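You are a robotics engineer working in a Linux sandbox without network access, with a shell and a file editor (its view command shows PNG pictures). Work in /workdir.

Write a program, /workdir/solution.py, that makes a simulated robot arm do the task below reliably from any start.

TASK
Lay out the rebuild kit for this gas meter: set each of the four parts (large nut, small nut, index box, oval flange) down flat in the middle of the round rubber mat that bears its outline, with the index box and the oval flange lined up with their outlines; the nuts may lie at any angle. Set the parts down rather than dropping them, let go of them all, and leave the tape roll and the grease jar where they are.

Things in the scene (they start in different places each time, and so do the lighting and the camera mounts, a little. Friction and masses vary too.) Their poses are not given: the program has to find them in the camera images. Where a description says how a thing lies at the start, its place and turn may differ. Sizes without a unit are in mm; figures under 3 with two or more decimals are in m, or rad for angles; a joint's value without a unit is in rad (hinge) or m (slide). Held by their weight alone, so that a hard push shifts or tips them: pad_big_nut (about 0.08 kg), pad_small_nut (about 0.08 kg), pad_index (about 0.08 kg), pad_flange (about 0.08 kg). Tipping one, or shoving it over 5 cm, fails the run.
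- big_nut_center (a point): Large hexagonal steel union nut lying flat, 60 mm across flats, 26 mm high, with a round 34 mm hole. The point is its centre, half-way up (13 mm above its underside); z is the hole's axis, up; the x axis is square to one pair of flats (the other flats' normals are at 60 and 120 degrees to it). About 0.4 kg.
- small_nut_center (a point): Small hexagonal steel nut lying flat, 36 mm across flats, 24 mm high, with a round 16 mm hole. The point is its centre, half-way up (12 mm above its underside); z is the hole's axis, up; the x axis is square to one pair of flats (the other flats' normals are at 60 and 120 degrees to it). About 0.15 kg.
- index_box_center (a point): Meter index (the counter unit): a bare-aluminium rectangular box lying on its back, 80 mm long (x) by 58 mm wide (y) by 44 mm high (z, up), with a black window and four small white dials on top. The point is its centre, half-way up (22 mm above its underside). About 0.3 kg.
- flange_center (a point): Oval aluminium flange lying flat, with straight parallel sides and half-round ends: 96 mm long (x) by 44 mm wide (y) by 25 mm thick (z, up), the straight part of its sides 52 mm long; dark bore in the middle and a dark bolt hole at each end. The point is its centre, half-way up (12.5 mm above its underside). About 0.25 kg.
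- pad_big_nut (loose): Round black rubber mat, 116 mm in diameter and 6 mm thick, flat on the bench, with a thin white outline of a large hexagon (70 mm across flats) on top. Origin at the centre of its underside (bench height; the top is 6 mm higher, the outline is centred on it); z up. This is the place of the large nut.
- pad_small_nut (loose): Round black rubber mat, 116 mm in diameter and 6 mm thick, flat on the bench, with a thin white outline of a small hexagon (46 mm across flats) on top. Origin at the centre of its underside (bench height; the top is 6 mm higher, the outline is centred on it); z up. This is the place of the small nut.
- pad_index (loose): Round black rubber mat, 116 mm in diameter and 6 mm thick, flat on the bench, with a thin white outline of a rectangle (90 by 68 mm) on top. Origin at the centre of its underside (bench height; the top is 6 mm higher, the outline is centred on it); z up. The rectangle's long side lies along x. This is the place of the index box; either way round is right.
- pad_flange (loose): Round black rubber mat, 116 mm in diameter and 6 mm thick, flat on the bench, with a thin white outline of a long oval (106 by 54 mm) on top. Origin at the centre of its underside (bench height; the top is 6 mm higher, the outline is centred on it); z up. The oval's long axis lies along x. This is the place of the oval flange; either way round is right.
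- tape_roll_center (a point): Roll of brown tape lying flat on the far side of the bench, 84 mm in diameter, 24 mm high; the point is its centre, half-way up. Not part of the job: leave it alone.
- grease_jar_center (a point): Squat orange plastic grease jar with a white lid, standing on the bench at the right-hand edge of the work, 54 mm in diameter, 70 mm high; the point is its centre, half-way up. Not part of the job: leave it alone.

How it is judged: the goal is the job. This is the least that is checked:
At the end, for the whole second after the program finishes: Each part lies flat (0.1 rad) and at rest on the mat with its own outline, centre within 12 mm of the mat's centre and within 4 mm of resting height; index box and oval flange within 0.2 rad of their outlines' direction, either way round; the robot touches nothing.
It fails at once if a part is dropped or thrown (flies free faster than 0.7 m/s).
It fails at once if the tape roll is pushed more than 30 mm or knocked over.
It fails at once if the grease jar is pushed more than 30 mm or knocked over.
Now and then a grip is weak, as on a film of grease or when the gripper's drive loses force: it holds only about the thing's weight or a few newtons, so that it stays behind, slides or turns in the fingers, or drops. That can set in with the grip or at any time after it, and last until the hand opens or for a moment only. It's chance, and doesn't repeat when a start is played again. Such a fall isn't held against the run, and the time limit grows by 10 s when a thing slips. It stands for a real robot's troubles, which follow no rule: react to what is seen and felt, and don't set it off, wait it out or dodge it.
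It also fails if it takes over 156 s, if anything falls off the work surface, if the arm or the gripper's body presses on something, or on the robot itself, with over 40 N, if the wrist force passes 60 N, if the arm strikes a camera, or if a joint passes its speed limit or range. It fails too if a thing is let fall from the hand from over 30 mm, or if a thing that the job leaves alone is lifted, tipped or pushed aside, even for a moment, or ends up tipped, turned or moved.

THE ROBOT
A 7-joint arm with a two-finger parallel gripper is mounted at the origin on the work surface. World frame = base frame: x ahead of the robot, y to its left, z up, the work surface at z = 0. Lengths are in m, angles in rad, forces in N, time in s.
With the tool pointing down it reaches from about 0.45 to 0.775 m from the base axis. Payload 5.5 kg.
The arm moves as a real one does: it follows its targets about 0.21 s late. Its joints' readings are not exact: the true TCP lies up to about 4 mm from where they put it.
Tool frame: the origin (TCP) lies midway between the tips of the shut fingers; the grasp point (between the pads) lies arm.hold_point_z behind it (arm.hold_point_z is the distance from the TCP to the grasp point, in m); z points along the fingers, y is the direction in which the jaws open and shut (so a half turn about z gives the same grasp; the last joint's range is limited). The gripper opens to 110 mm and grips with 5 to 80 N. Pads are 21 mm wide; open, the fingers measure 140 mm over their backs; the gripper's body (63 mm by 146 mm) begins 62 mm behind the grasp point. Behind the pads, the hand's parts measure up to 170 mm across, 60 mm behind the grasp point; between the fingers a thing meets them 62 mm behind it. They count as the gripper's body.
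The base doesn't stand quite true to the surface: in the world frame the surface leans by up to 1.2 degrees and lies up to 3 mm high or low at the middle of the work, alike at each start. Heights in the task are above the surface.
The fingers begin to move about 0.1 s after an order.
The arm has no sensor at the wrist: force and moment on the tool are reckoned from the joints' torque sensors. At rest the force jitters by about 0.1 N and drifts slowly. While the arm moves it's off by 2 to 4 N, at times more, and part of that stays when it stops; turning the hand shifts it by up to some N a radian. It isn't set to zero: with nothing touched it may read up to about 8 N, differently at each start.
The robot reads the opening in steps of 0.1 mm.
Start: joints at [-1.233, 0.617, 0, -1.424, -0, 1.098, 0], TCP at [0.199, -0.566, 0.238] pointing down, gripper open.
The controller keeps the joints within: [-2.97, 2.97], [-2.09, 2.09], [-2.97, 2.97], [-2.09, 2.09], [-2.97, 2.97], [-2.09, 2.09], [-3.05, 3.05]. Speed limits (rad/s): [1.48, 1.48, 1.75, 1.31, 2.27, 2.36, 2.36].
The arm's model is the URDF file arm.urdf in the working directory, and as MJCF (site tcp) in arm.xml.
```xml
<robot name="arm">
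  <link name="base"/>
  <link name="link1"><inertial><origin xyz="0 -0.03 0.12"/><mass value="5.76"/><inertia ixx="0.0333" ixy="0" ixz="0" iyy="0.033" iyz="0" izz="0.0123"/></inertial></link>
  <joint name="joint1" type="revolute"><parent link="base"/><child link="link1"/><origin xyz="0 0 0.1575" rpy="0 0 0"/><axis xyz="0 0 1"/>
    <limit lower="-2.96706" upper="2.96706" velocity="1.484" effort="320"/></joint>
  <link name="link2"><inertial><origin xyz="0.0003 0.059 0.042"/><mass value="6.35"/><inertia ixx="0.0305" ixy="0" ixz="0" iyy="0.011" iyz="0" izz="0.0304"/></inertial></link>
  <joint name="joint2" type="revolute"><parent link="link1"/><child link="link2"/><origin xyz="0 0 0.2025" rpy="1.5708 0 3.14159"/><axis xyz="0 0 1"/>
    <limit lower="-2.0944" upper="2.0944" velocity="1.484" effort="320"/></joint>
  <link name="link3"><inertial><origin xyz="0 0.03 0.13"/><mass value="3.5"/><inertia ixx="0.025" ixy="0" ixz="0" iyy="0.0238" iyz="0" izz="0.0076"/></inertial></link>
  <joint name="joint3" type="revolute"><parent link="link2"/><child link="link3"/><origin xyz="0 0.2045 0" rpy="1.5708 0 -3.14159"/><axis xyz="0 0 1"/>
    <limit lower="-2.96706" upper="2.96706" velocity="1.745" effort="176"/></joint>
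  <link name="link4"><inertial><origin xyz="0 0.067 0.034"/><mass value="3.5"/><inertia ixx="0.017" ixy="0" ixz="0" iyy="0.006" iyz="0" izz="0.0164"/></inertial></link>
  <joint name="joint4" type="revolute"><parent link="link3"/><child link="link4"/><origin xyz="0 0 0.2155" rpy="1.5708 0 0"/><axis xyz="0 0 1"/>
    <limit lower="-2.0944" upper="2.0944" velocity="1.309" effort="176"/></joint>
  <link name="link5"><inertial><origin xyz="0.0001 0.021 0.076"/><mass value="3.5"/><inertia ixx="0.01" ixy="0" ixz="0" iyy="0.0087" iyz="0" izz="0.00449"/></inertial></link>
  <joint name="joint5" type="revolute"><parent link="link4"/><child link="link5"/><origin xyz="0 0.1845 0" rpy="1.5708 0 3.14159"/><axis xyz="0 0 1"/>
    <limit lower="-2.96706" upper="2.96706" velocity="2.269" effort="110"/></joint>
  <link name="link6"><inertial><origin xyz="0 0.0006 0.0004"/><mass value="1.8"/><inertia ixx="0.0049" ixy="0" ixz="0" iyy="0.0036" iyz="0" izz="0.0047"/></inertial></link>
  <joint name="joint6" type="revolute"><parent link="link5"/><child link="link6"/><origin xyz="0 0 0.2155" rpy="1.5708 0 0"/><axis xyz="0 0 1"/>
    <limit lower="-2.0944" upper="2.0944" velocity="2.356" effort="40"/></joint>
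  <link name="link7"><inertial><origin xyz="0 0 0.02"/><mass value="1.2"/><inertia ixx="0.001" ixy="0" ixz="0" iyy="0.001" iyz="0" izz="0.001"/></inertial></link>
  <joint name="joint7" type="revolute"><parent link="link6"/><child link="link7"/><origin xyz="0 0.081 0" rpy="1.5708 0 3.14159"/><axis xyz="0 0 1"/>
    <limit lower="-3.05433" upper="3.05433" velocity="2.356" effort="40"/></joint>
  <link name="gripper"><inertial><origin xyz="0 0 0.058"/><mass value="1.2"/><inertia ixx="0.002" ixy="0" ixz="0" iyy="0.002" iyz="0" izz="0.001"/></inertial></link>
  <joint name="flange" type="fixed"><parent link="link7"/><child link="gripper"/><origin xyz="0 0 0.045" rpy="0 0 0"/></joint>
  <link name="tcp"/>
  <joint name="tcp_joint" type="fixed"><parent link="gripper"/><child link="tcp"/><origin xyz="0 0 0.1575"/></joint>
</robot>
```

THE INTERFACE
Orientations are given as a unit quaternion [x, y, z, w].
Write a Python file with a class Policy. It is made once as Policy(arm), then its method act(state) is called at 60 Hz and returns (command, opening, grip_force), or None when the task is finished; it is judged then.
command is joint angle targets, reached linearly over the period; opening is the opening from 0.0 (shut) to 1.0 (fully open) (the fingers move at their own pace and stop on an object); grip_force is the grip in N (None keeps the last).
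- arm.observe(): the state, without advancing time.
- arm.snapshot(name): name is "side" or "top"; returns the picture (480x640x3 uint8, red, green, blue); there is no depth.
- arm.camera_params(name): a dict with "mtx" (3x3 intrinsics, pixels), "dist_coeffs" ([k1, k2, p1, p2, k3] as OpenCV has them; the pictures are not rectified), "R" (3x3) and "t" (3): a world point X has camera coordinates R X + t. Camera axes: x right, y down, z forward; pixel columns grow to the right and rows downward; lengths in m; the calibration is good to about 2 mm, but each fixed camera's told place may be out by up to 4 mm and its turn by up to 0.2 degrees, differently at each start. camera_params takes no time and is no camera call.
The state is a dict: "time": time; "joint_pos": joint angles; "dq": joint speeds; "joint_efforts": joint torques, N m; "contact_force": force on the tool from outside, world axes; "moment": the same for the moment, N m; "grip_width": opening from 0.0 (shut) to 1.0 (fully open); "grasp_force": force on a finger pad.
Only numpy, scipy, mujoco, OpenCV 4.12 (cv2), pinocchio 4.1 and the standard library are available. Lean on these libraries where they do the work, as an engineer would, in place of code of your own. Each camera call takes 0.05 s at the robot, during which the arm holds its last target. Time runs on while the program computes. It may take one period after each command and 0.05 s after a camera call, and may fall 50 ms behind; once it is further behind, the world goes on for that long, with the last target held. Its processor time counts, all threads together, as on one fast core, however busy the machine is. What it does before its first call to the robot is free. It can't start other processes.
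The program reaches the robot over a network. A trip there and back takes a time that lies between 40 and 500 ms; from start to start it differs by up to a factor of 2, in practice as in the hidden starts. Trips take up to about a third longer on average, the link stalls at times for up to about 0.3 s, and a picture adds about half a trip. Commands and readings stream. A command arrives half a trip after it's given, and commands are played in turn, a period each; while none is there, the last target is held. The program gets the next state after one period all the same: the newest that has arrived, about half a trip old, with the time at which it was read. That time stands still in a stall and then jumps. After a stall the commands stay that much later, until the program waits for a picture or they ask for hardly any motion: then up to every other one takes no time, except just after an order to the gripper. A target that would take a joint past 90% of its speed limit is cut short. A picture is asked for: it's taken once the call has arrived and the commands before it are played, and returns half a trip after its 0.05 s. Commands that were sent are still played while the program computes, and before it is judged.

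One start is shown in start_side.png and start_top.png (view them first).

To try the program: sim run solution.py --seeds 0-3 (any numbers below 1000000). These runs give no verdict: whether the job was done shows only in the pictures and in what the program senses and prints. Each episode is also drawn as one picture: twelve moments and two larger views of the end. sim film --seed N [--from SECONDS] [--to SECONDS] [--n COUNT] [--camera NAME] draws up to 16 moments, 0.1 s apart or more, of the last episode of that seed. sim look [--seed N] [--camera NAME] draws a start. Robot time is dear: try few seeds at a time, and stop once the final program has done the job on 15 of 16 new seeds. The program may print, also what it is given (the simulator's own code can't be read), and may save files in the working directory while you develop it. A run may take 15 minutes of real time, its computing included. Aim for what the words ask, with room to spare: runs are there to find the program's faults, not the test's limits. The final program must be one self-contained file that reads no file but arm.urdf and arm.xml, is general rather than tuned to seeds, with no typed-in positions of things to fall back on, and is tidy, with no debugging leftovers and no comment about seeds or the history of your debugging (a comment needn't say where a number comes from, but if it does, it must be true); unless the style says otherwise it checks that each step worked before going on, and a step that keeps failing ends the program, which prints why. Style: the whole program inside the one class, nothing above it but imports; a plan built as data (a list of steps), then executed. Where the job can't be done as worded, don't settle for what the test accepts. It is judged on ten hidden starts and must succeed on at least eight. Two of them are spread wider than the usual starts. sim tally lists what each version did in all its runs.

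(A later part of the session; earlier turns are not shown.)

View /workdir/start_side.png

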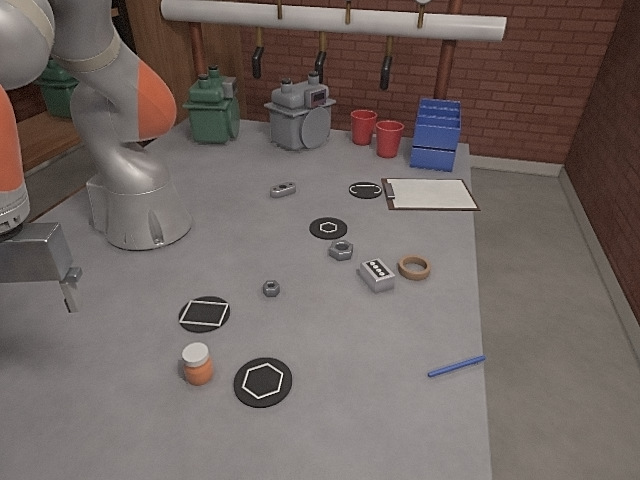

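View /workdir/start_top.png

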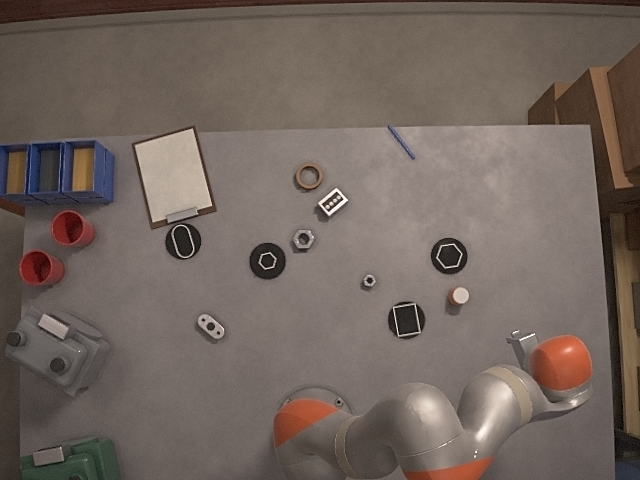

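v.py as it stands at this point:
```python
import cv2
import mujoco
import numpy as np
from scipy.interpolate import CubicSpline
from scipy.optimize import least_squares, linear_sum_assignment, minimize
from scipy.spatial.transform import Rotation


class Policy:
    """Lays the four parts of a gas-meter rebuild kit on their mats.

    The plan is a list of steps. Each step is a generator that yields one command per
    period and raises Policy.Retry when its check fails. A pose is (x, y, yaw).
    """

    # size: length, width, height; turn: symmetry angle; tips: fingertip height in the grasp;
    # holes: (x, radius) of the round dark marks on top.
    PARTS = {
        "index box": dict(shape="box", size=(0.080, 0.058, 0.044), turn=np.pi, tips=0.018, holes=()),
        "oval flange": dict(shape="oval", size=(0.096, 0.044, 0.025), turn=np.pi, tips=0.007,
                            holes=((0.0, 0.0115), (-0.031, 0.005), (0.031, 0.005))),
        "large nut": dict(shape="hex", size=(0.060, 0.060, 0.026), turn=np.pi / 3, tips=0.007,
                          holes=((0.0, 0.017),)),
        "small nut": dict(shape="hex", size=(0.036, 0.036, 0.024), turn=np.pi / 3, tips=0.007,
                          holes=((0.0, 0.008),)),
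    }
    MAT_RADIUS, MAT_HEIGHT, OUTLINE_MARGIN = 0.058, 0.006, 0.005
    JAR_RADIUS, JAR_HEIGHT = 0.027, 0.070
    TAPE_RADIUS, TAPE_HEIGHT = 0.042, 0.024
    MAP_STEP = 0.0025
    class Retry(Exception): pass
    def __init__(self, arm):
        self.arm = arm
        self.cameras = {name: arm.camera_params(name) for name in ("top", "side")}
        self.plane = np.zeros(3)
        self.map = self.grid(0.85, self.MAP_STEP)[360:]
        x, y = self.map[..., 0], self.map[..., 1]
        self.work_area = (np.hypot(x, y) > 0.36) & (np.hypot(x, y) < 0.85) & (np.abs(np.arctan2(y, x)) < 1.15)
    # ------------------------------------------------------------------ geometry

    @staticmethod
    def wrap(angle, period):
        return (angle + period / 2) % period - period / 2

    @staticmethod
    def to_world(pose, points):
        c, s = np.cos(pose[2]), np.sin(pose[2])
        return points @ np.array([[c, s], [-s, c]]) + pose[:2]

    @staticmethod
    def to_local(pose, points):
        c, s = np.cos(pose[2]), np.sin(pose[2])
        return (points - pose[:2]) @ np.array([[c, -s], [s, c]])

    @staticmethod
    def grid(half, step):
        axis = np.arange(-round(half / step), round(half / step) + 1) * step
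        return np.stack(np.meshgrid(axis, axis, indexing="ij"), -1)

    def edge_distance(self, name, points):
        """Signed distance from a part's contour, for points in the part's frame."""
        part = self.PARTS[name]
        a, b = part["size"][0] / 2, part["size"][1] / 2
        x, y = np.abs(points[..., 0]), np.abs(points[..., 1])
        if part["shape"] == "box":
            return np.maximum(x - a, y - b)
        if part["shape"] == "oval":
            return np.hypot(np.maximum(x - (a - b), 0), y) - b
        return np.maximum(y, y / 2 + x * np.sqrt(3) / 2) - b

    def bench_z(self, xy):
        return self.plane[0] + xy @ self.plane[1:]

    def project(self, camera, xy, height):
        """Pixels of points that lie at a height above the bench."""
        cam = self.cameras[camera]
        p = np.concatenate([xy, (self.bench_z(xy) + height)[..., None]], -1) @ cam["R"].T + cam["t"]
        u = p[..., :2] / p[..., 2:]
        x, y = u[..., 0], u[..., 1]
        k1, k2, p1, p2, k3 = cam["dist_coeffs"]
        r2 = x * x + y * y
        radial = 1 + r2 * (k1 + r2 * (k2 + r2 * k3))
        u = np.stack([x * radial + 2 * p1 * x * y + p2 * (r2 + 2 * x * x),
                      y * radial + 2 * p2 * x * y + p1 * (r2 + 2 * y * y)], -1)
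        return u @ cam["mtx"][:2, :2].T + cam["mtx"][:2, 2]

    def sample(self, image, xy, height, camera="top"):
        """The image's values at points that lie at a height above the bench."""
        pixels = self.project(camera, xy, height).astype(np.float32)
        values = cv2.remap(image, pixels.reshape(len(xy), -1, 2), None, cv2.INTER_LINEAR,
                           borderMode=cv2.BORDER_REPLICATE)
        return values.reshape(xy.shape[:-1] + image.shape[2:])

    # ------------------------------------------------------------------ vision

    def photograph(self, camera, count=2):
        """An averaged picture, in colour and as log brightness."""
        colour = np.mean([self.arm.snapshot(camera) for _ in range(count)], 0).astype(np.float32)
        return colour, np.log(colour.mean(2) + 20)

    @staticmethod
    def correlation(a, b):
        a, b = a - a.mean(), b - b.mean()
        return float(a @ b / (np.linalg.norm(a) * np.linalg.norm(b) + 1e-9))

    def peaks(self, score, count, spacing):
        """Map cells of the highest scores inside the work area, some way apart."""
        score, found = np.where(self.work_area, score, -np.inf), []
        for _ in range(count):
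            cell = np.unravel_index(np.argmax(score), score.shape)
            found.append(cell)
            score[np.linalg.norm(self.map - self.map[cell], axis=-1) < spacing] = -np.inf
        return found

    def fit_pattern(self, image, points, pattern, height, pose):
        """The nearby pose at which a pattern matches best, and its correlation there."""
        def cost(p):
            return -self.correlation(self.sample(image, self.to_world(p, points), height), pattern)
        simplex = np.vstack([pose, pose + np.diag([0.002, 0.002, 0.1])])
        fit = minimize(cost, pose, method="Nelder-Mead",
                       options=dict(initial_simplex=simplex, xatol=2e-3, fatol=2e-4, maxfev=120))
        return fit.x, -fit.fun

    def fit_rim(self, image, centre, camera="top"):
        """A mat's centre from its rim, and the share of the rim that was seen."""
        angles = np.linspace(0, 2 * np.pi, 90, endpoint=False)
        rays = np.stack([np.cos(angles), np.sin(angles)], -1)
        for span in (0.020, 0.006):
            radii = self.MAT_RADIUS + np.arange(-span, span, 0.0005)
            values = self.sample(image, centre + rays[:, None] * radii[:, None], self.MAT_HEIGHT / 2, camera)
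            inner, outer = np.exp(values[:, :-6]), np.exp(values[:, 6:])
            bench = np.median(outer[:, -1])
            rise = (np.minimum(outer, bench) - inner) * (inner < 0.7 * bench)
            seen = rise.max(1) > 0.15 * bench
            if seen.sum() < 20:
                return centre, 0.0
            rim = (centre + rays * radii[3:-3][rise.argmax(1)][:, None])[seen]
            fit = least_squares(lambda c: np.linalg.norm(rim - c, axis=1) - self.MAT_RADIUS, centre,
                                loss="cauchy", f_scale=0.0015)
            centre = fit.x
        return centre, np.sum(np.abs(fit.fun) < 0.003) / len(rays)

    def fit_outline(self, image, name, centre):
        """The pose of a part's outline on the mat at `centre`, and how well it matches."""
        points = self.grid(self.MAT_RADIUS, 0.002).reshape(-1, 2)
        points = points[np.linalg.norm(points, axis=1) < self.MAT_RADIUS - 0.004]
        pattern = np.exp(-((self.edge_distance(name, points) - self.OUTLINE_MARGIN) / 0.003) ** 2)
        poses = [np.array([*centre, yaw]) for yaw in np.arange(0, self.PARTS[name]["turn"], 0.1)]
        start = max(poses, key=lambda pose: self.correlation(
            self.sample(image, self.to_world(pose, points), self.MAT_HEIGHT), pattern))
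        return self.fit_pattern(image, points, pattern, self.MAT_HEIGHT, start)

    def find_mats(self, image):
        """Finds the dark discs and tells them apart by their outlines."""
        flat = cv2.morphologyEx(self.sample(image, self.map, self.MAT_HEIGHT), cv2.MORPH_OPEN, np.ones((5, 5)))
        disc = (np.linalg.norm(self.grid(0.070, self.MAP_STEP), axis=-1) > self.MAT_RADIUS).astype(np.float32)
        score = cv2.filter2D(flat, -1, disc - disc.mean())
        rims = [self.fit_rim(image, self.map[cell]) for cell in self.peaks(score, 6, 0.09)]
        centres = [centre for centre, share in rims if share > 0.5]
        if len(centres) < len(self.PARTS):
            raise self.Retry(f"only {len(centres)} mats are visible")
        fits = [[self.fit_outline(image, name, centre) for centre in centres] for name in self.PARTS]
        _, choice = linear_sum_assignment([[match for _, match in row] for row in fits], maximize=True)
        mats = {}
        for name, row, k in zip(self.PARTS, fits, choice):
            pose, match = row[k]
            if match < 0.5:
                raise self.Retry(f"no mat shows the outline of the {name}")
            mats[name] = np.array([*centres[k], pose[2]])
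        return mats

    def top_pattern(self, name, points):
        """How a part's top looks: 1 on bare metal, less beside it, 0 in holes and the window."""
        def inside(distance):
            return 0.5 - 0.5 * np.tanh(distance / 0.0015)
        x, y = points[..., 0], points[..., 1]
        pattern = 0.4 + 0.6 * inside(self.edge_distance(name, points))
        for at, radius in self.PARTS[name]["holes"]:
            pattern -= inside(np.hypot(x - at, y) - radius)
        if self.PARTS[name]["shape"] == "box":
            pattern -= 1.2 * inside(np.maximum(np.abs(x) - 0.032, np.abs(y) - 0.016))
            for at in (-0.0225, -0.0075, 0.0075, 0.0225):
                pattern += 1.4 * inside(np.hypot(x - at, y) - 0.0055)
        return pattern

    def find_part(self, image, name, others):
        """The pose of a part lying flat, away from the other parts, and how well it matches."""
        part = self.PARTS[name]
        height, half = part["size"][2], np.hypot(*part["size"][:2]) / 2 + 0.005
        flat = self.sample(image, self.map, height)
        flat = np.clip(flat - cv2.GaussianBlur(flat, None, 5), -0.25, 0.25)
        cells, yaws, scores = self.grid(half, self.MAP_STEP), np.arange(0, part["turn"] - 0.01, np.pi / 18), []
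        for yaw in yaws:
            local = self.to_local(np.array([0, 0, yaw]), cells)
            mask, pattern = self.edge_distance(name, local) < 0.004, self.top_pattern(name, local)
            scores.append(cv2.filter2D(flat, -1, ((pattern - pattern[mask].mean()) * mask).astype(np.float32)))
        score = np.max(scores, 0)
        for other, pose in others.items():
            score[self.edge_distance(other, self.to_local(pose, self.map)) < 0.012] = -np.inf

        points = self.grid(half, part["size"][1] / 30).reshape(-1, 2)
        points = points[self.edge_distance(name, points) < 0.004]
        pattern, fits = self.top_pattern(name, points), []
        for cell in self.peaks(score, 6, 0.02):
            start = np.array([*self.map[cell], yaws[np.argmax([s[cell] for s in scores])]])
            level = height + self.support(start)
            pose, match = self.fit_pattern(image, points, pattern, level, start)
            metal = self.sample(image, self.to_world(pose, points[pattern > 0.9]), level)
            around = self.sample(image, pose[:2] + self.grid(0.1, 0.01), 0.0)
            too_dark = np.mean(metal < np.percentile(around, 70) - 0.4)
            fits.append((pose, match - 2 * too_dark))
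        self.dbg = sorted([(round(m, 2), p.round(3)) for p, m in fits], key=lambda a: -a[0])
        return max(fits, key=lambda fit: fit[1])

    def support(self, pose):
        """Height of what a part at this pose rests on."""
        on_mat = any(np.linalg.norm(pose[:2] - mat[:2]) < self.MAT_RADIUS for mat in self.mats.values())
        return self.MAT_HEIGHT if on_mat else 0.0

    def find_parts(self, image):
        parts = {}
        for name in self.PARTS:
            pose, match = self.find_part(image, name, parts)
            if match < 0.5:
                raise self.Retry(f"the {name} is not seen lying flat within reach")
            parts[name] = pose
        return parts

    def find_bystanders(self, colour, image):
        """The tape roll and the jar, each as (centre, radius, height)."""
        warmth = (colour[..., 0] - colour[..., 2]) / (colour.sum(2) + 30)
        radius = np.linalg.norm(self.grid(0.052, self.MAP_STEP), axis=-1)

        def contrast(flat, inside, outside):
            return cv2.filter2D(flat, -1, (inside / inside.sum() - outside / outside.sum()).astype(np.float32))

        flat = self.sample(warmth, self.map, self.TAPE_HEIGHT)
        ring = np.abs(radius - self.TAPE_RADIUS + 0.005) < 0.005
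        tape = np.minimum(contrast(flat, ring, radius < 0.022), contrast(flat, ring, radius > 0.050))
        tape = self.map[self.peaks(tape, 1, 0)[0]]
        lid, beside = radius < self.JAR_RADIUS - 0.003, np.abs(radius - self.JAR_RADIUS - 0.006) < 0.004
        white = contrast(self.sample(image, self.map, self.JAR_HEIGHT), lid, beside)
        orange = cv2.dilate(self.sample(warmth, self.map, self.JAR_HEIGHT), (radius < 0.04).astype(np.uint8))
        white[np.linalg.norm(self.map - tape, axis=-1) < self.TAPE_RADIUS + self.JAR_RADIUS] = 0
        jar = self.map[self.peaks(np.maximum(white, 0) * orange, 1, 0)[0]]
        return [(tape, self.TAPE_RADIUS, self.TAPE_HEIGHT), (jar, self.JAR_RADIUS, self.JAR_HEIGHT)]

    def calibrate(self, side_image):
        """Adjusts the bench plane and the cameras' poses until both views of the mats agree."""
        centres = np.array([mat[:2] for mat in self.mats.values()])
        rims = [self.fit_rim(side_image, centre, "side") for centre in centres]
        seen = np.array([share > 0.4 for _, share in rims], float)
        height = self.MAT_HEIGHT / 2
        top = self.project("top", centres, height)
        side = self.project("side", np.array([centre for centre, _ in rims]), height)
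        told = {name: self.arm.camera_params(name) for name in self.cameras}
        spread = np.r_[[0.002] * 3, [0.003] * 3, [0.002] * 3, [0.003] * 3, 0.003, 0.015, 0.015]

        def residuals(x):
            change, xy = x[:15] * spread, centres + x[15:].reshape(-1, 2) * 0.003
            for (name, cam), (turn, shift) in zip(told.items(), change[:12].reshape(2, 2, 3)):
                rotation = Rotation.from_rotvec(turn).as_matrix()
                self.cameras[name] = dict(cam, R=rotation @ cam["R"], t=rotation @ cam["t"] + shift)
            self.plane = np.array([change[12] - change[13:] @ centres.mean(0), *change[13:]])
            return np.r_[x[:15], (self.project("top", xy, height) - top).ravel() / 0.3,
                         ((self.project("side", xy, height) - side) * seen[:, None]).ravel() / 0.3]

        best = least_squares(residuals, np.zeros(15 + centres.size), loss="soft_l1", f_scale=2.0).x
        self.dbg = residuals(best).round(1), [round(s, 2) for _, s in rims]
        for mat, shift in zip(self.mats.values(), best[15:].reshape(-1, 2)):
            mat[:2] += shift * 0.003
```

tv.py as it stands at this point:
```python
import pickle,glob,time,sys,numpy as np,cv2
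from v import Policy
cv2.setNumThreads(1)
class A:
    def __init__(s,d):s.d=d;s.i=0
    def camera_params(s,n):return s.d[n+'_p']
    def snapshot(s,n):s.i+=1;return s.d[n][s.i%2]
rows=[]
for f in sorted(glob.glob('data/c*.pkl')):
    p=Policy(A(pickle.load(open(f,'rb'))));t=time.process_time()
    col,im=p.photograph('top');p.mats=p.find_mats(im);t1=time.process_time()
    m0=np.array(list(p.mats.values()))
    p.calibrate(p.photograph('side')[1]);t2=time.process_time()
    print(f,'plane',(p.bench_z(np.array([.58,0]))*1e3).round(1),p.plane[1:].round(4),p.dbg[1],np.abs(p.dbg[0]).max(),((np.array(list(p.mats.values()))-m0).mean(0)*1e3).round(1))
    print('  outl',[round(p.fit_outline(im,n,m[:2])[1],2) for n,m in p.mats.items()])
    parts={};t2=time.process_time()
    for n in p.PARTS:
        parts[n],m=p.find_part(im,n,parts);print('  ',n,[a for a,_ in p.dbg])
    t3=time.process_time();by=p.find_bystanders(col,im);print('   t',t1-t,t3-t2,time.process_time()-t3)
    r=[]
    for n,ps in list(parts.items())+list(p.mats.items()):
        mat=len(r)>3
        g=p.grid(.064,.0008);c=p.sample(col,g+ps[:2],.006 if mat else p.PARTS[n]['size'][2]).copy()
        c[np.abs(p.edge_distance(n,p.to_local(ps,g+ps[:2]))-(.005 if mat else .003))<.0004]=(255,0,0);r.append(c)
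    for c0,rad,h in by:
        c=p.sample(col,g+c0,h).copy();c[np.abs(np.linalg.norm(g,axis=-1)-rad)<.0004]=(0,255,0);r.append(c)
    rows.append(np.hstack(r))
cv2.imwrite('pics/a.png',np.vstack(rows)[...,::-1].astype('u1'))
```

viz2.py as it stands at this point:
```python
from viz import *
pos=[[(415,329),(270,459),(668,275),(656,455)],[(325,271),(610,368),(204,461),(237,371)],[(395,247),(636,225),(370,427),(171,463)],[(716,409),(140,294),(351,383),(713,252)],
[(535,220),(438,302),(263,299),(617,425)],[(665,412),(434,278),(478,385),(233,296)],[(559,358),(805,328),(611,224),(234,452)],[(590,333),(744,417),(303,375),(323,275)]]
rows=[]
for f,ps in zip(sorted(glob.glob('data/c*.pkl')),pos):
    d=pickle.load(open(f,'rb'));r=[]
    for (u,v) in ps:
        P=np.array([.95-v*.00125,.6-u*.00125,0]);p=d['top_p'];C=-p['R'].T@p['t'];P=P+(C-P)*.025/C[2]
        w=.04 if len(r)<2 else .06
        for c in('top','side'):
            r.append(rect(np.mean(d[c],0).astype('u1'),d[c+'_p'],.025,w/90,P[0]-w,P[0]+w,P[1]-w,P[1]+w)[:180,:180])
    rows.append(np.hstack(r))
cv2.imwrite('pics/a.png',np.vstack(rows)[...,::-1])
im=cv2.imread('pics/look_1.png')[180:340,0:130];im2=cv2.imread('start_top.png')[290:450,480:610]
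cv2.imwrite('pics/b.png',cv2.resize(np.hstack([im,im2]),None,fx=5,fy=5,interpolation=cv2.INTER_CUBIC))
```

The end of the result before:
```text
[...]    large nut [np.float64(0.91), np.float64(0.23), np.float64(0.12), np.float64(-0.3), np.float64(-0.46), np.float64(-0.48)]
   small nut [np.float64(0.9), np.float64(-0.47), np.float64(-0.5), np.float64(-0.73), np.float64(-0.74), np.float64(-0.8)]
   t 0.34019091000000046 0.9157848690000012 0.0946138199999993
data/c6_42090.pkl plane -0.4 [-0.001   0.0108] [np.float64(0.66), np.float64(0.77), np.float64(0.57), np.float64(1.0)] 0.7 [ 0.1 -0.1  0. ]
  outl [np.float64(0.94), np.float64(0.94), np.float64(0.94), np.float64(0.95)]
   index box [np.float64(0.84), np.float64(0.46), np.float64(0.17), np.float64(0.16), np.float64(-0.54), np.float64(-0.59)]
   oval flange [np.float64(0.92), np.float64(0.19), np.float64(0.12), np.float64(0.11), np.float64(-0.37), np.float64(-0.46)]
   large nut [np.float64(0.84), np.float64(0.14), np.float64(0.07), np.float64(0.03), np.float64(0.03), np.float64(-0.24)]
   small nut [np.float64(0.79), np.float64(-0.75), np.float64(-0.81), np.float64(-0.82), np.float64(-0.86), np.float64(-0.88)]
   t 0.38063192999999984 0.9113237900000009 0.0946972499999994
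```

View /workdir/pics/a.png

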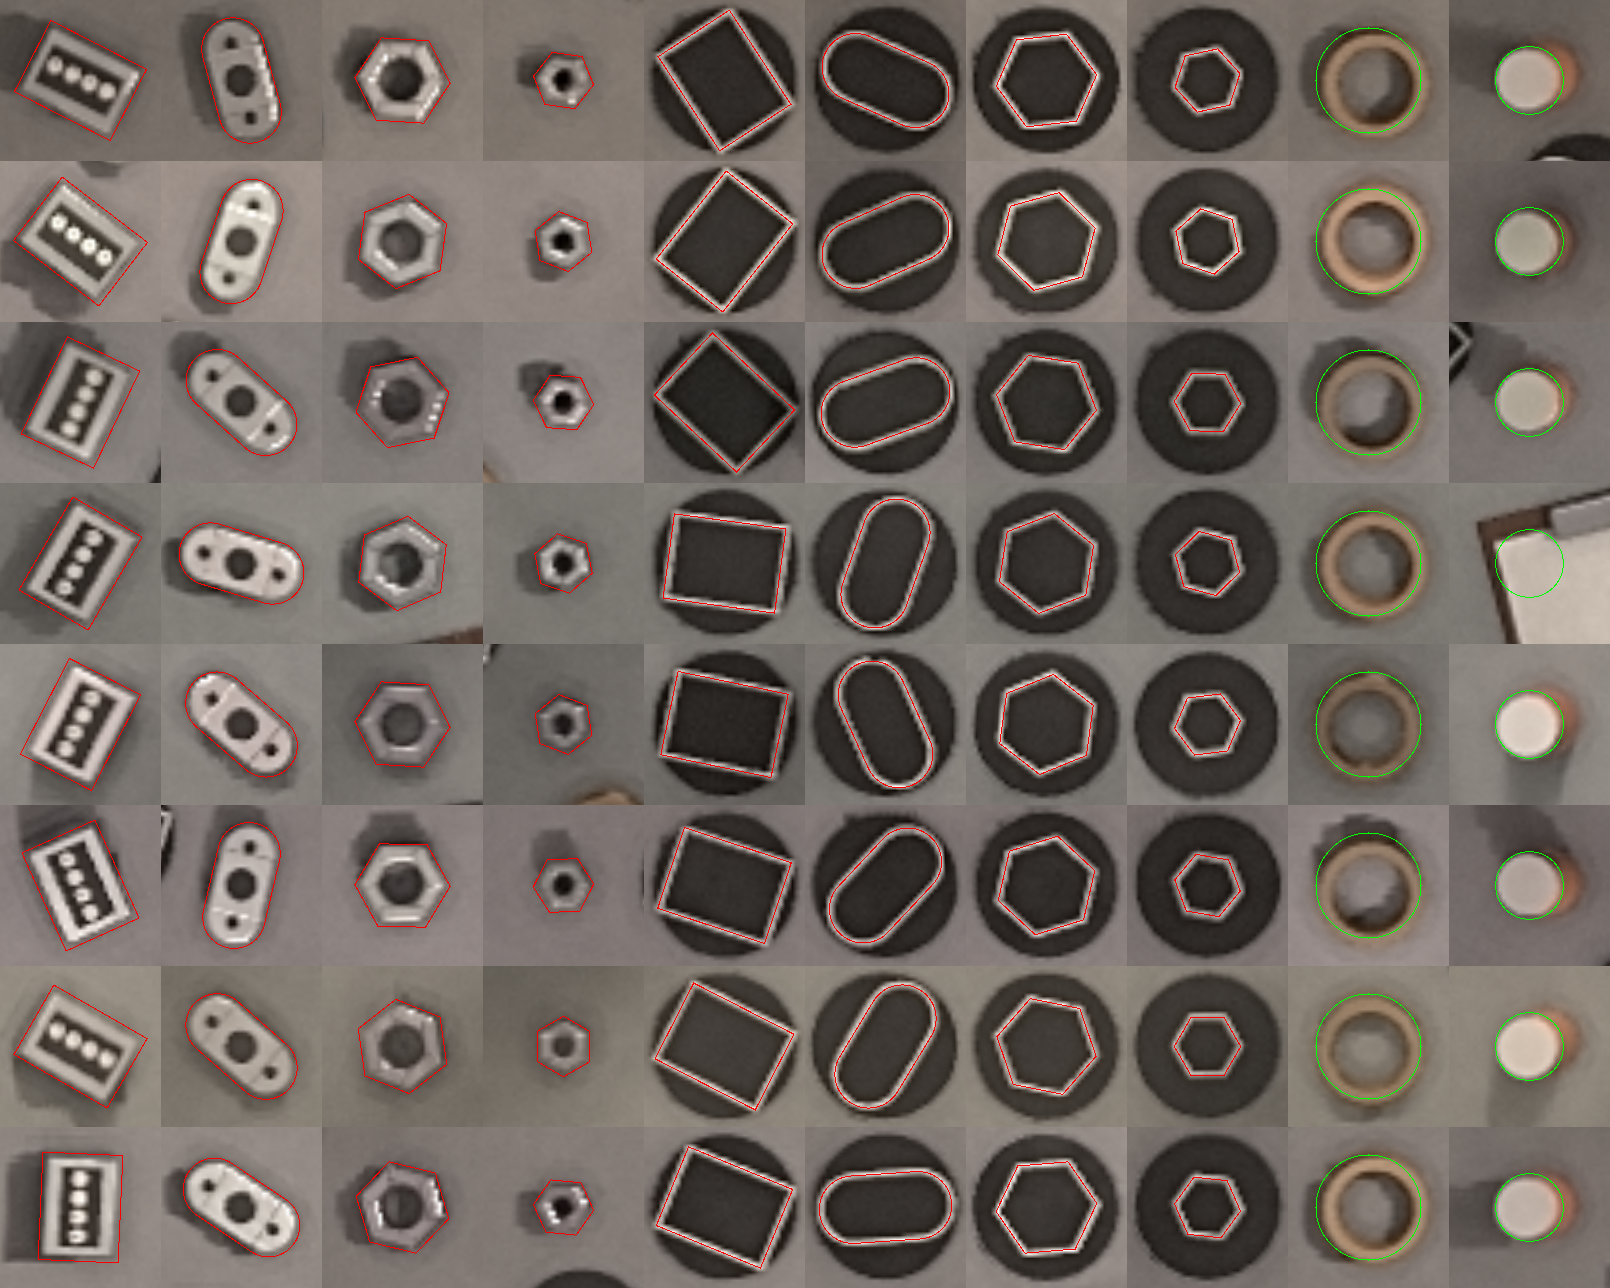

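```bash
cd /workdir; python3 - <<'E'
s=open('vision.txt').read()
s=s.replace('''def fit_pattern(self, image, points, pattern, height, pose):''','''def fit_pattern(self, image, points, pattern, height, pose, camera="top"):''')
s=s.replace('''self.sample(image, self.to_world(p, points), height), pattern)''','''self.sample(image, self.to_world(p, points), height, camera), pattern)''')
s=s.replace('def fit_outline(self, image, name, centre):','def fit_outline(self, image, name, centre, camera="top"):')
s=s.replace('''points), self.MAT_HEIGHT), pattern))
        return self.fit_pattern(image, points, pattern, self.MAT_HEIGHT, start)''','''points), self.MAT_HEIGHT, camera), pattern))
        return self.fit_pattern(image, points, pattern, self.MAT_HEIGHT, start, camera)''')
s=s.replace("mats[name] = np.array([*centres[k], pose[2]])","mats[name] = pose")
a=s.index("        rims = [self.fit_rim(side_image");b=s.index("        told =")
s=s[:a]+'''        fits = [self.fit_outline(side_image, name, self.fit_rim(side_image, mat[:2], "side")[0], "side")
                for name, mat in self.mats.items()]
        seen = np.array([match > 0.5 for _, match in fits], float)
        height = self.MAT_HEIGHT
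        top = self.project("top", centres, height)
        side = self.project("side", np.array([pose[:2] for pose, _ in fits]), height)
'''+s[b:]
s=s.replace("for _, s in rims]","for _, s in fits]").replace("/ 0.3","/ 0.2")
a=s.index("        orange = cv2.dil");b=s.index("        return [(tape")
s=s[:a]+'''        red, green, blue = np.moveaxis(self.sample(colour, self.map, self.JAR_HEIGHT), -1, 0)
        orange = cv2.dilate((red - green) * (green > blue), (radius < 0.040).astype(np.uint8))
        allowed = (self.map[..., 1] < 0) & (np.linalg.norm(self.map - tape, axis=-1) > 0.065)
        jar = self.map[self.peaks(np.maximum(white, 0) * np.maximum(orange - 15, 0) * allowed, 1, 0)[0]]
'''+s[b:]
open('vision.txt','w').write(s)
t=open('tv.py').read()
t=t.replace("    parts={};","    print('  rim',[(((r:=p.fit_rim(im,m[:2]))[0]-m[:2])*1e3).round(1) for m in p.mats.values()])\n    parts={};").replace("by=p.find_bystanders(col,im);","by=p.find_bystanders(col,im);print('  by',[b[0].round(3) for b in by]);")
t="import numpy as np;np.set_printoptions(legacy='1.25',suppress=True)\n"+t
open('tv.py','w').write(t)
E
cat head.txt init0.txt vision.txt > v.py; OMP_NUM_THREADS=1 python3 tv.py | grep -E "plane|rim|by"
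cat > motion.txt <<'E'
    # ------------------------------------------------------------------ motion
    # A station is (x, y, height above the bench, yaw of the tool's x axis) for the TCP.

    def forward(self, joints):
        self.data.qpos[:] = joints
        mujoco.mj_kinematics(self.model, self.data)
        return self.data.site_xpos[0].copy(), self.data.site_xmat[0].reshape(3, 3).copy()

    def inverse(self, station, joints):
        """Joint angles near `joints` that hold the tool square to the bench at a station."""
        goal = np.array([*station[:2], self.bench_z(station[:2]) + self.touch_offset + station[2]])
        down = np.array([*self.plane[1:], -1.0])
        down /= np.linalg.norm(down)
        jaw = np.cross(down, [np.cos(station[3]), np.sin(station[3]), 0.0])
        jaw /= np.linalg.norm(jaw)
        frame = np.column_stack([np.cross(jaw, down), jaw, down])
        joints, jacobian, used = joints.copy(), np.zeros((6, 7)), [0, 1, 3, 4, 5, 6]
        for _ in range(30):
            position, rotation = self.forward(joints)
            error = np.r_[goal - position, Rotation.from_matrix(frame @ rotation.T).as_rotvec()]
            if np.abs(error).max() < 1e-5 and np.all(np.abs(joints) < self.model.jnt_range[:, 1] - 0.01):
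                return joints
            mujoco.mj_comPos(self.model, self.data)
            mujoco.mj_jacSite(self.model, self.data, jacobian[:3], jacobian[3:], 0)
            joints[used] += np.clip(np.linalg.solve(jacobian[:, used], error), -0.3, 0.3)
        raise self.Retry(f"the arm cannot reach {np.round(station, 3)}")

    def station_of(self, joints):
        position, _ = self.forward(joints)
        height = position[2] - self.bench_z(position[:2]) - self.touch_offset
        return np.array([*position[:2], height, joints[0] - joints[6] + np.pi])

    def measured_height(self):
        return self.station_of(self.state["joint_pos"])[2]

    def pause(self, seconds):
        for _ in range(round(seconds / self.PERIOD)):
            yield

    def wait_for(self, condition, seconds, what):
        for _ in range(round(seconds / self.PERIOD)):
            if condition():
                return
            yield
        raise self.Retry(f"{what} in time")

    def settle(self, tolerance=0.002):
        yield from self.wait_for(lambda: np.abs(self.state["joint_pos"] - self.target).max() < tolerance,
                                 4.0, "the arm did not arrive")

    def follow(self, stations, speed, watch=None):
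        """Moves smoothly along closely spaced stations, calling `watch` every period."""
        path = [self.target]
        for station in stations[1:]:
            path.append(self.inverse(station, path[-1]))
        legs = np.maximum(np.linalg.norm(np.diff(stations[:, :3], axis=0), axis=1) / speed,
                          (np.abs(np.diff(path, axis=0)) / self.JOINT_SPEEDS).max(1))
        times = np.r_[0, np.cumsum(legs + 1e-4)]
        ramp = np.hanning(round(self.RAMP_TIME / self.PERIOD))
        progress = np.cumsum(np.convolve(np.ones(int(times[-1] / self.PERIOD) + 1), ramp))
        for self.target in CubicSpline(times, path)(progress / progress[-1] * times[-1]):
            yield
            if watch:
                watch()
        self.station = stations[-1].copy()

    def move_to_height(self, height, speed, watch=None):
        goal = np.array([*self.station[:2], height, self.station[3]])
        yield from self.follow(np.linspace(self.station, goal, 8), speed, watch)

    def swing_to(self, station):
        """Travels above everything on the bench, in an arc round the base."""
        if self.station[2] < self.SAFE_HEIGHT - 0.001:
            yield from self.move_to_height(self.SAFE_HEIGHT, 0.25)
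        ends = [[np.hypot(x, y), np.arctan2(y, x), height, yaw] for x, y, height, yaw in (self.station, station)]
        radius, bearing, height, yaw = np.linspace(*ends, 25).T
        # Close to the base the elbow's range only lets the tool point down when it is high up.
        wrist_rise = np.sqrt(np.maximum(self.FOLDED_REACH ** 2 - radius ** 2, 0))
        height[1:-1] = np.maximum(height, wrist_rise + self.WRIST_LEVEL)[1:-1]
        yield from self.follow(np.column_stack([radius * np.cos(bearing), radius * np.sin(bearing), height, yaw]), 0.7)
E
cat > probe_init.txt <<'E'
    PERIOD=1/60; RAMP_TIME=0.5; SAFE_HEIGHT=0.11; FOLDED_REACH=0.435; WRIST_LEVEL=0.077
    JOINT_SPEEDS = 0.65 * np.array([1.48, 1.48, 1.75, 1.31, 2.27, 2.36, 2.36])
    def act(self, state):
        self.state=state
        if not hasattr(self,'g'):
            self.model=mujoco.MjModel.from_xml_path('arm.xml');self.data=mujoco.MjData(self.model)
            self.touch_offset=0;self.target=state['joint_pos'].copy();self.opening=1.;self.log=[];self.g=self.run()
        try: next(self.g)
        except StopIteration:
            np.save('data/probe.npy',self.log);return None
        self.log.append([state['time'],self.station_of(self.target)[2],self.measured_height(),*state['contact_force'],state['grip_width'],state['grasp_force'],np.abs(state['joint_pos']-self.target).max()])
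        return self.target,self.opening,40
    def run(self):
        col,im=self.photograph('top');self.mats=self.find_mats(im);self.calibrate(self.photograph('side')[1])
        print(self.plane, self.forward(self.target))
        self.station=self.station_of(self.target);print(self.station)
        self.opening=0.
        for n in ('oval flange',):
            m=self.mats[n]
            yield from self.swing_to(np.array([*m[:2],.11,np.arctan2(m[1],m[0])+np.pi]))
            yield from self.move_to_height(.025,.2)
            yield from self.settle()
            yield from self.pause(.3)
            f0=self.state['contact_force'][2]
            while self.state['contact_force'][2]-f0<12 and self.station[2]>-.012:
                self.station[2]=max(self.station[2]-.006/60,self.measured_height()-.003)
                self.target=self.inverse(self.station,self.target);yield
            yield from self.pause(.7)
            yield from self.move_to_height(.03,.1)
        self.opening=1.
        yield from self.swing_to(np.array([.28,0,.42,np.pi]))
        yield from self.settle()
        cv2.imwrite('pics/b.png',np.hstack([self.arm.snapshot(c) for c in('top','side')])[...,::-1])
E
cat head.txt init0.txt probe_init.txt vision.txt motion.txt > probe.py; sim run probe.py --seeds 0; python3 -c "
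import numpy as np;np.set_printoptions(suppress=True,linewidth=150,threshold=99999)
l=np.load('data/probe.npy');l[:,1:3]*=1e3;print(l[::6].round(3))"
```

View /workdir/pics/b.png

```text
data/c0_87757.pkl plane -0.4 [0.0041 0.0091] [0.87, 0.86, 0.82, 0.84] 0.6 [ 2.6 -0.4  0. ]
  rim [array([-0.4, -0.8]), array([-0.1, -0.7]), array([ 0.1, -0.2]), array([ 0. , -0.6])]
  by [array([ 0.742, -0.002]), array([ 0.452, -0.455])]
data/c1_1386.pkl plane -0.7 [-0.0029  0.0115] [0.92, 0.85, 0.86, 0.9] 1.0 [ 1.2 -6.4  0. ]
  rim [array([ 0.4, -0.4]), array([-0. ,  0.1]), array([ 0.1, -0.8]), array([ 0.2, -0.3])]
  by [array([0.77, 0.02]), array([ 0.322, -0.322])]
data/c2_97406.pkl plane -0.4 [0.0017 0.0048] [0.84, 0.9, 0.91, 0.89] 0.5 [3.2 2.4 0. ]
  rim [array([-0.5, -0.5]), array([-0.4, -0.3]), array([-0.6, -0.2]), array([-0.8, -0.2])]
  by [array([0.72 , 0.012]), array([ 0.495, -0.34 ])]
data/c3_61345.pkl plane -1.0 [-0.0002  0.0101] [0.88, 0.86, 0.8, 0.91] 0.7 [ 0.5 -0.7  0. ]
  rim [array([ 0.1, -0.5]), array([ 0.7, -0.5]), array([-0.1, -0.7]), array([ 0.6, -0.5])]
  by [array([0.778, 0.045]), array([ 0.385, -0.455])]
data/c4_36867.pkl plane -1.0 [-0.001   0.0121] [0.9, 0.9, 0.89, 0.83] 0.8 [ 1.8 -2.9  0. ]
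  rim [array([0.2, 0.4]), array([ 0.6, -0.1]), array([0.4, 0.1]), array([0.6, 0.4])]
  by [array([ 0.768, -0.035]), array([ 0.422, -0.498])]
data/c5_35442.pkl plane 0.6 [-0.0008  0.0084] [0.91, 0.9, 0.92, 0.88] 0.6 [-1.1 -0.6  0. ]
  rim [array([-0.8,  0.1]), array([-0.4, -0.1]), array([-0.5, -0.2]), array([-0.7, -0.5])]
  by [array([ 0.768, -0.015]), array([ 0.36 , -0.532])]
data/c6_10980.pkl plane 0.1 [0.0015 0.0065] [0.9, 0.85, 0.88, 0.87] 0.4 [-0.1  0.9  0. ]
  rim [array([0.2, 0.1]), array([0.3, 0.2]), array([ 0.7, -0. ]), array([ 0.4, -0.1])]
  by [array([0.753, 0.022]), array([ 0.415, -0.488])]
data/c6_42090.pkl plane 0.4 [0.0007 0.0141] [0.88, 0.88, 0.83, 0.84] 0.9 [ 0.4 -0.8  0. ]
  rim [array([ 0.1, -0.4]), array([ 0.1, -0.8]), array([ 0. , -0.5]), array([-0.2, -1. ])]
  by [array([ 0.748, -0.018]), array([ 0.365, -0.435])]
seed 0: stopped at 8.15 s: the force at the wrist passed 60 N (8.15 s, 0.35 s of it while the program computed)
  peaks (forces smoothed over 0.04 s; joint_speed as a share of its limit): {'wrist_N': 60.1, 'joint_speed': 0.65}
  printed:
    [-0.0006954  -0.00059606  0.01049594] (array([ 0.1988718 , -0.5661348 ,  0.23752011]), array([[-3.31377458e-01,  9.43498087e-01,  5.82992809e-04],
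           [ 9.43496777e-01,  3.31377970e-01, -1.57226056e-03],
           [-1.67661581e-03,  2.90401273e-05, -9.99998594e-01]]))
    [ 0.1988718  -0.5661348   0.24427616  1.9085221 ]
seed 0 drawn, picture: /workdir/pics/film_9_0.png
1 run
Traceback (most recent call last):
  File "<string>", line 3, in <module>
    l=np.load('data/probe.npy');l[:,1:3]*=1e3;print(l[::6].round(3))
FileNotFoundError: [Errno 2] No such file or directory: 'data/probe.npy'
```

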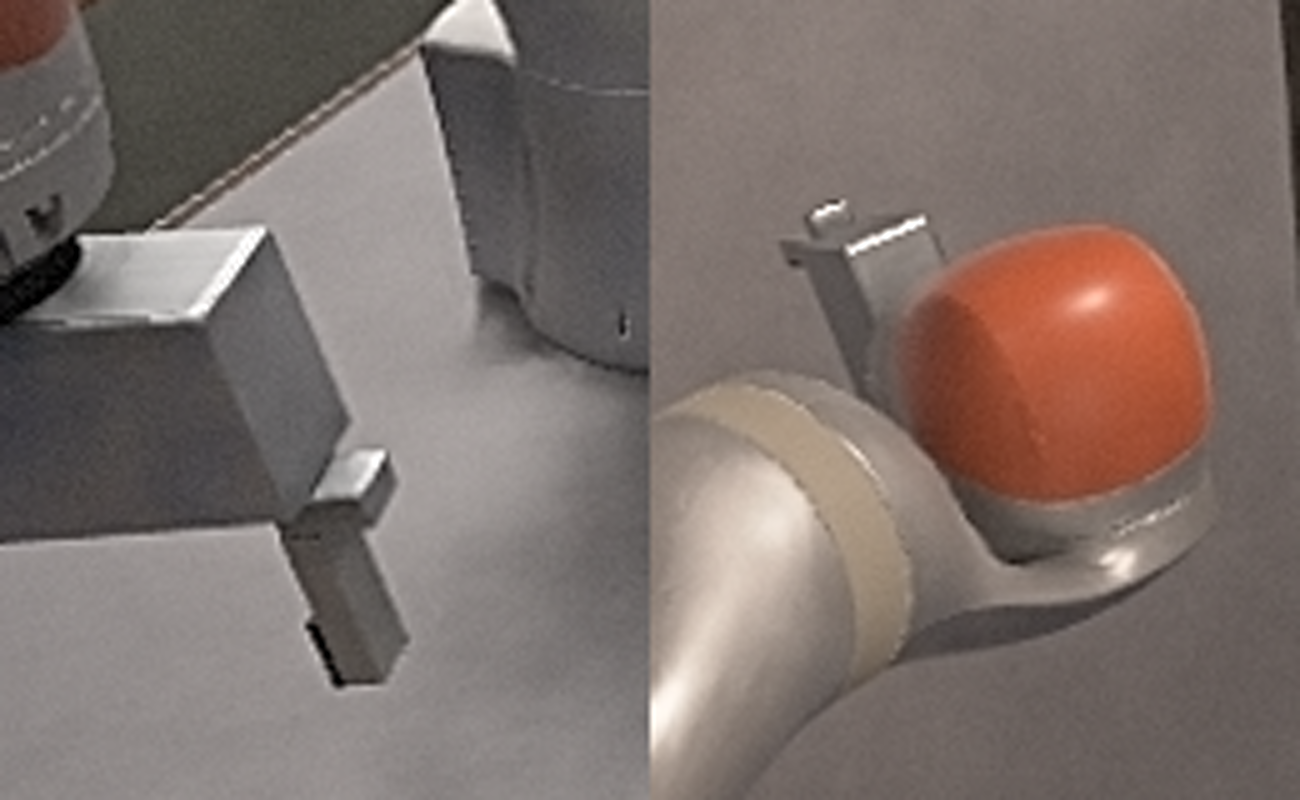

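```bash
cd /workdir; sed -i 's/-f0<12/-f0<6/; s/-.006\/60/-.002\/60/; s/move_to_height(.025,.2)/move_to_height(.014,.2)/' probe_init.txt
sed -i "s/        return self.target,self.opening,40/        if len(self.log)%10==0: np.save('data\/probe.npy',self.log)\n&/" probe_init.txt
cat head.txt init0.txt probe_init.txt vision.txt motion.txt > probe.py; sim run probe.py --seeds 0; python3 -c "
import numpy as np;np.set_printoptions(suppress=True,linewidth=150,threshold=99999)
l=np.load('data/probe.npy');l[:,1:3]*=1e3;print(l[::6].round(3))"
```

```text
seed 0: ran (14.22 s, 0.35 s of it while the program computed)
  peaks (forces smoothed over 0.04 s; joint_speed as a share of its limit): {'wrist_N': 21.52, 'joint_speed': 0.65}
  printed:
    [-0.00055121 -0.0008447   0.01024219] (array([ 0.1988718 , -0.5661348 ,  0.23752011]), array([[-3.31377458e-01,  9.43498087e-01,  5.82992809e-04],
           [ 9.43496777e-01,  3.31377970e-01, -1.57226056e-03],
           [-1.67661581e-03,  2.90401273e-05, -9.99998594e-01]]))
    [ 0.1988718  -0.5661348   0.24403776  1.9085221 ]
seed 0 drawn, picture: /workdir/pics/film_10_0.png
1 run
[[  0.    244.038 244.038   2.754   3.116  -5.08    1.      0.      0.   ]
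 [  0.958 243.824 244.016   2.746   3.018  -5.046   1.      0.      0.002]
 [  1.067 241.912 244.018   2.727   2.961  -5.023   0.956   0.      0.023]
 [  1.158 236.831 243.881   1.353   2.396  -4.888   0.678   0.      0.079]
 [  1.267 229.228 242.716  -1.401   1.398  -3.523   0.277   0.      0.153]
 [  1.367 220.86  239.449  -3.183   2.726  -6.137   0.038   0.      0.212]
 [  1.467 212.474 233.935  -1.655   1.515  -5.125   0.004   0.      0.245]
 [  1.558 204.091 227.527  -2.053   2.364  -5.685   0.004   0.      0.268]
 [  1.658 195.71  219.764  -1.187   3.824  -7.364   0.004   0.      0.275]
 [  1.767 187.332 210.961  -0.909   2.483  -7.32    0.004   0.      0.27 ]
 [  1.867 178.957 202.676  -2.274   3.55   -7.151   0.004   0.      0.271]
 [  1.958 170.585 195.026  -2.014   2.218  -6.043   0.004   0.      0.279]
 [  2.067 162.217 185.942  -4.157   0.363  -7.618   0.004   0.      0.272]
 [  2.167 153.853 177.59   -3.366   1.679  -6.033   0.004   0.      0.272]
 [  2.267 145.492 169.247  -5.843   0.782  -5.279   0.004   0.      0.272]
 [  2.367 137.135 160.855  -5.092  -1.184  -7.231   0.004   0.      0.272]
 [  2.45  128.781 153.892  -4.992   0.492  -5.68    0.004   0.      0.288]
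 [  2.567 120.637 144.129  -3.929  -0.505  -5.43    0.004   0.      0.269]
 [  2.667 114.141 135.782  -6.079  -0.083  -6.314   0.004   0.      0.248]
 [  2.758 110.796 128.257  -4.617  -0.096  -6.571   0.004   0.      0.2  ]
 [  2.867 110.022 120.386  -7.664  -0.193  -6.267   0.004   0.      0.119]
 [  2.967 109.997 115.184  -7.864   1.778  -6.555   0.004   0.      0.06 ]
 [  3.067 109.183 112.283  -5.221  -0.733  -6.931   0.004   0.      0.026]
 [  3.167 103.681 110.923  -7.034  -3.372  -6.953   0.004   0.      0.012]
 [  3.267  90.515 109.731  -7.64   -3.754  -3.922   0.004   0.      0.032]
 [  3.367  71.915 106.122  -8.835  -4.712  -3.783   0.004   0.      0.056]
 [  3.45   52.085  99.37   -9.675  -2.903  -2.637   0.004   0.      0.075]
 [  3.567  33.485  83.701  -9.102  -3.029  -4.391   0.004   0.      0.082]
 [  3.667  20.319  66.658  -8.639  -2.689  -4.802   0.004   0.      0.077]
 [  3.767  14.817  48.864  -8.003  -3.804  -5.643   0.004   0.      0.058]
 [  3.858  14.003  34.674  -8.875  -4.213  -5.58    0.004   0.      0.035]
 [  3.967  14.     23.371  -9.317  -2.487  -6.572   0.004   0.      0.016]
 [  4.067  14.     18.012  -8.951  -0.975  -5.393   0.004   0.      0.007]
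 [  4.167  14.     15.661  -8.166  -1.308  -5.394   0.004   0.      0.003]
 [  4.267  14.     14.671  -7.219  -1.935  -5.25    0.004   0.      0.001]
 [  4.367  14.     14.29   -7.782  -2.037  -6.161   0.004   0.      0.   ]
 [  4.458  14.     14.108  -7.635  -2.067  -5.999   0.004   0.      0.   ]
 [  4.567  13.9    14.038  -7.633  -2.15   -5.832   0.004   0.      0.   ]
 [  4.667  13.7    14.019  -7.837  -2.156  -5.901   0.004   0.      0.001]
 [  4.758  13.5    13.935  -7.713  -2.202  -5.905   0.004   0.      0.001]
 [  4.867  13.3    13.831  -7.941  -2.377  -5.81    0.004   0.      0.001]
 [  4.958  13.1    13.641  -8.053  -2.081  -6.112   0.004   0.      0.001]
 [  5.067  12.9    13.444  -7.934  -2.351  -5.97    0.004   0.      0.001]
 [  5.167  12.7    13.249  -8.358  -2.748  -5.695   0.004   0.      0.001]
 [  5.267  12.5    13.059  -8.291  -2.835  -5.465   0.004   0.      0.001]
 [  5.367  12.3    12.866  -8.305  -2.522  -5.61    0.004   0.      0.001]
 [  5.467  12.1    12.657  -8.332  -2.679  -5.504   0.004   0.      0.001]
 [  5.558  11.9    12.443  -8.203  -2.838  -5.674   0.004   0.      0.001]
 [  5.658  11.7    12.262  -8.255  -2.904  -5.811   0.004   0.      0.001]
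 [  5.758  11.5    12.062  -8.086  -2.926  -5.768   0.004   0.      0.001]
 [  5.867  11.3    11.854  -7.94   -2.655  -5.728   0.004   0.      0.001]
 [  5.967  11.1    11.66   -7.914  -3.173  -5.747   0.004   0.      0.001]
 [  6.058  10.9    11.444  -7.962  -2.683  -5.87    0.004   0.      0.001]
 [  6.167  10.7    11.256  -7.847  -2.437  -6.083   0.004   0.      0.001]
 [  6.267  10.5    11.041  -7.712  -2.804  -6.447   0.004   0.      0.001]
 [  6.358  10.3    10.858  -7.496  -2.495  -6.161   0.004   0.      0.001]
 [  6.458  10.1    10.693  -7.577  -2.5    -5.938   0.004   0.      0.001]
 [  6.567   9.9    10.454  -7.749  -2.616  -5.999   0.004   0.      0.001]
 [  6.658   9.7    10.252  -7.654  -2.24   -5.758   0.004   0.      0.001]
 [  6.767   9.5    10.053  -7.883  -2.207  -6.032   0.004   0.      0.001]
 [  6.858   9.3     9.87   -8.133  -1.906  -6.173   0.004   0.      0.001]
 [  6.958   9.1     9.674  -8.313  -1.93   -5.831   0.004   0.      0.001]
 [  7.058   8.9     9.471  -8.453  -1.974  -6.034   0.004   0.      0.001]
 [  7.167   8.7     9.263  -8.404  -1.689  -5.654   0.004   0.      0.001]
 [  7.267   8.5     9.039  -8.116  -1.433  -6.057   0.004   0.      0.001]
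 [  7.367   8.3     8.883  -8.117  -1.92   -6.055   0.004   0.      0.001]
 [  7.467   8.1     8.66   -7.683  -2.359  -6.376   0.004   0.      0.001]
 [  7.567   7.9     8.463  -7.441  -1.938  -6.095   0.004   0.      0.001]
 [  7.667   7.7     8.235  -7.106  -1.67   -6.326   0.004   0.      0.001]
 [  7.767   7.5     8.056  -6.853  -1.499  -6.447   0.004   0.      0.001]
 [  7.867   7.3     7.865  -6.723  -1.552  -6.115   0.004   0.      0.001]
 [  7.967   7.1     7.632  -6.847  -1.766  -6.214   0.004   0.      0.001]
 [  8.058   6.9     7.457  -6.519  -1.52   -6.065   0.004   0.      0.001]
 [  8.167   6.7     7.261  -7.281  -1.729  -3.274   0.004   1.377   0.001]
 [  8.25    6.6     7.209  -9.045  -2.488   1.744   0.004   3.772   0.001]
 [  8.367   6.6     7.15  -11.363  -3.362   8.637   0.004   7.193   0.001]
 [  8.458   6.6     7.132 -12.579  -3.661  11.964   0.004   8.781   0.001]
 [  8.567   6.6     7.127 -13.163  -3.809  13.609   0.004   9.616   0.001]
 [  8.658   6.6     7.14  -13.452  -3.949  14.104   0.004   9.907   0.001]
 [  8.758   6.6     7.12  -13.505  -3.929  14.385   0.004  10.043   0.001]
 [  8.858   6.6     7.116 -13.557  -3.997  14.517   0.004  10.103   0.001]
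 [  8.958   6.607   7.095 -13.552  -4.     14.593   0.004  10.126   0.001]
 [  9.058   7.202   7.106 -13.67   -3.999  14.621   0.004  10.135   0.   ]
 [  9.15   10.357   7.098 -13.425  -3.94   13.77    0.004   9.712   0.006]
 [  9.258  16.998   7.286  -8.504  -2.312  -2.708   0.004   1.404   0.017]
 [  9.367  24.364   8.996  -5.979  -1.323  -7.29    0.004   0.      0.027]
 [  9.45   28.731  12.424  -8.197  -2.592  -7.522   0.004   0.      0.028]
 [  9.567  29.939  19.08   -8.34   -3.44   -6.595   0.004   0.      0.019]
 [  9.667  29.999  23.617  -8.964  -5.095  -5.664   0.004   0.      0.011]
 [  9.767  30.589  26.796  -8.667  -4.89   -6.105   0.004   0.      0.007]
 [  9.858  35.91   28.499  -7.814  -4.406  -5.446   0.019   0.      0.013]
 [  9.967  50.291  29.849  -8.347  -5.623  -5.495   0.326   0.      0.035]
 [ 10.067  71.907  33.09   -8.109  -3.76   -7.333   0.696   0.      0.064]
 [ 10.158  92.747  40.77   -7.07   -2.552  -7.333   0.947   0.      0.084]
 [ 10.267 105.546  56.894  -7.804  -4.993  -7.848   0.995   0.      0.078]
 [ 10.35  109.678  72.142  -8.899  -3.839  -5.583   1.      0.      0.061]
 [ 10.458 110.     89.886  -7.347  -1.424  -6.659   1.      0.      0.033]
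 [ 10.567 110.282 101.169  -8.001  -3.158  -4.879   1.      0.      0.015]
 [ 10.658 113.919 105.949  -6.83   -3.964  -5.219   1.      0.      0.02 ]
 [ 10.758 125.528 108.594  -8.035  -2.675  -5.264   1.      0.      0.06 ]
 [ 10.858 145.719 111.554  -7.183  -0.74   -5.823   1.      0.      0.125]
 [ 10.967 170.932 119.691  -4.792  -0.693  -8.95    1.      0.      0.182]
 [ 11.067 197.645 134.275  -7.281  -1.295  -8.55    1.      0.      0.227]
 [ 11.167 224.164 154.958  -7.174  -2.256  -8.876   1.      0.      0.251]
 [ 11.258 250.418 177.147  -8.471  -2.59   -6.587   1.      0.      0.269]
 [ 11.367 276.42  205.034  -7.708  -3.283  -5.307   1.      0.      0.267]
 [ 11.45  302.253 226.863  -6.56   -2.516  -6.998   1.      0.      0.284]
 [ 11.567 328.065 257.35   -6.66   -1.594  -8.125   1.      0.      0.269]
 [ 11.667 354.079 283.314  -6.591  -2.089  -7.455   1.      0.      0.27 ]
 [ 11.767 380.251 309.21   -7.181  -0.905  -7.126   1.      0.      0.268]
 [ 11.867 402.909 335.116  -7.669  -0.209  -8.665   1.      0.      0.252]
 [ 11.967 416.099 360.922  -7.436  -1.555  -7.213   1.      0.      0.203]
 [ 12.058 419.812 382.648  -7.768   0.004  -5.796   1.      0.      0.137]
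 [ 12.158 420.    400.755  -8.684  -0.868  -4.825   1.      0.      0.072]
 [ 12.258 420.    411.371 -10.114   0.674  -4.765   1.      0.      0.033]
 [ 12.367 420.    416.613  -8.426   0.586  -3.866   1.      0.      0.013]
 [ 12.45  420.    418.402  -7.636   0.153  -6.061   1.      0.      0.006]
 [ 12.567 420.    419.434  -5.861   0.363  -5.926   1.      0.      0.002]]
```

View /workdir/pics/b.png

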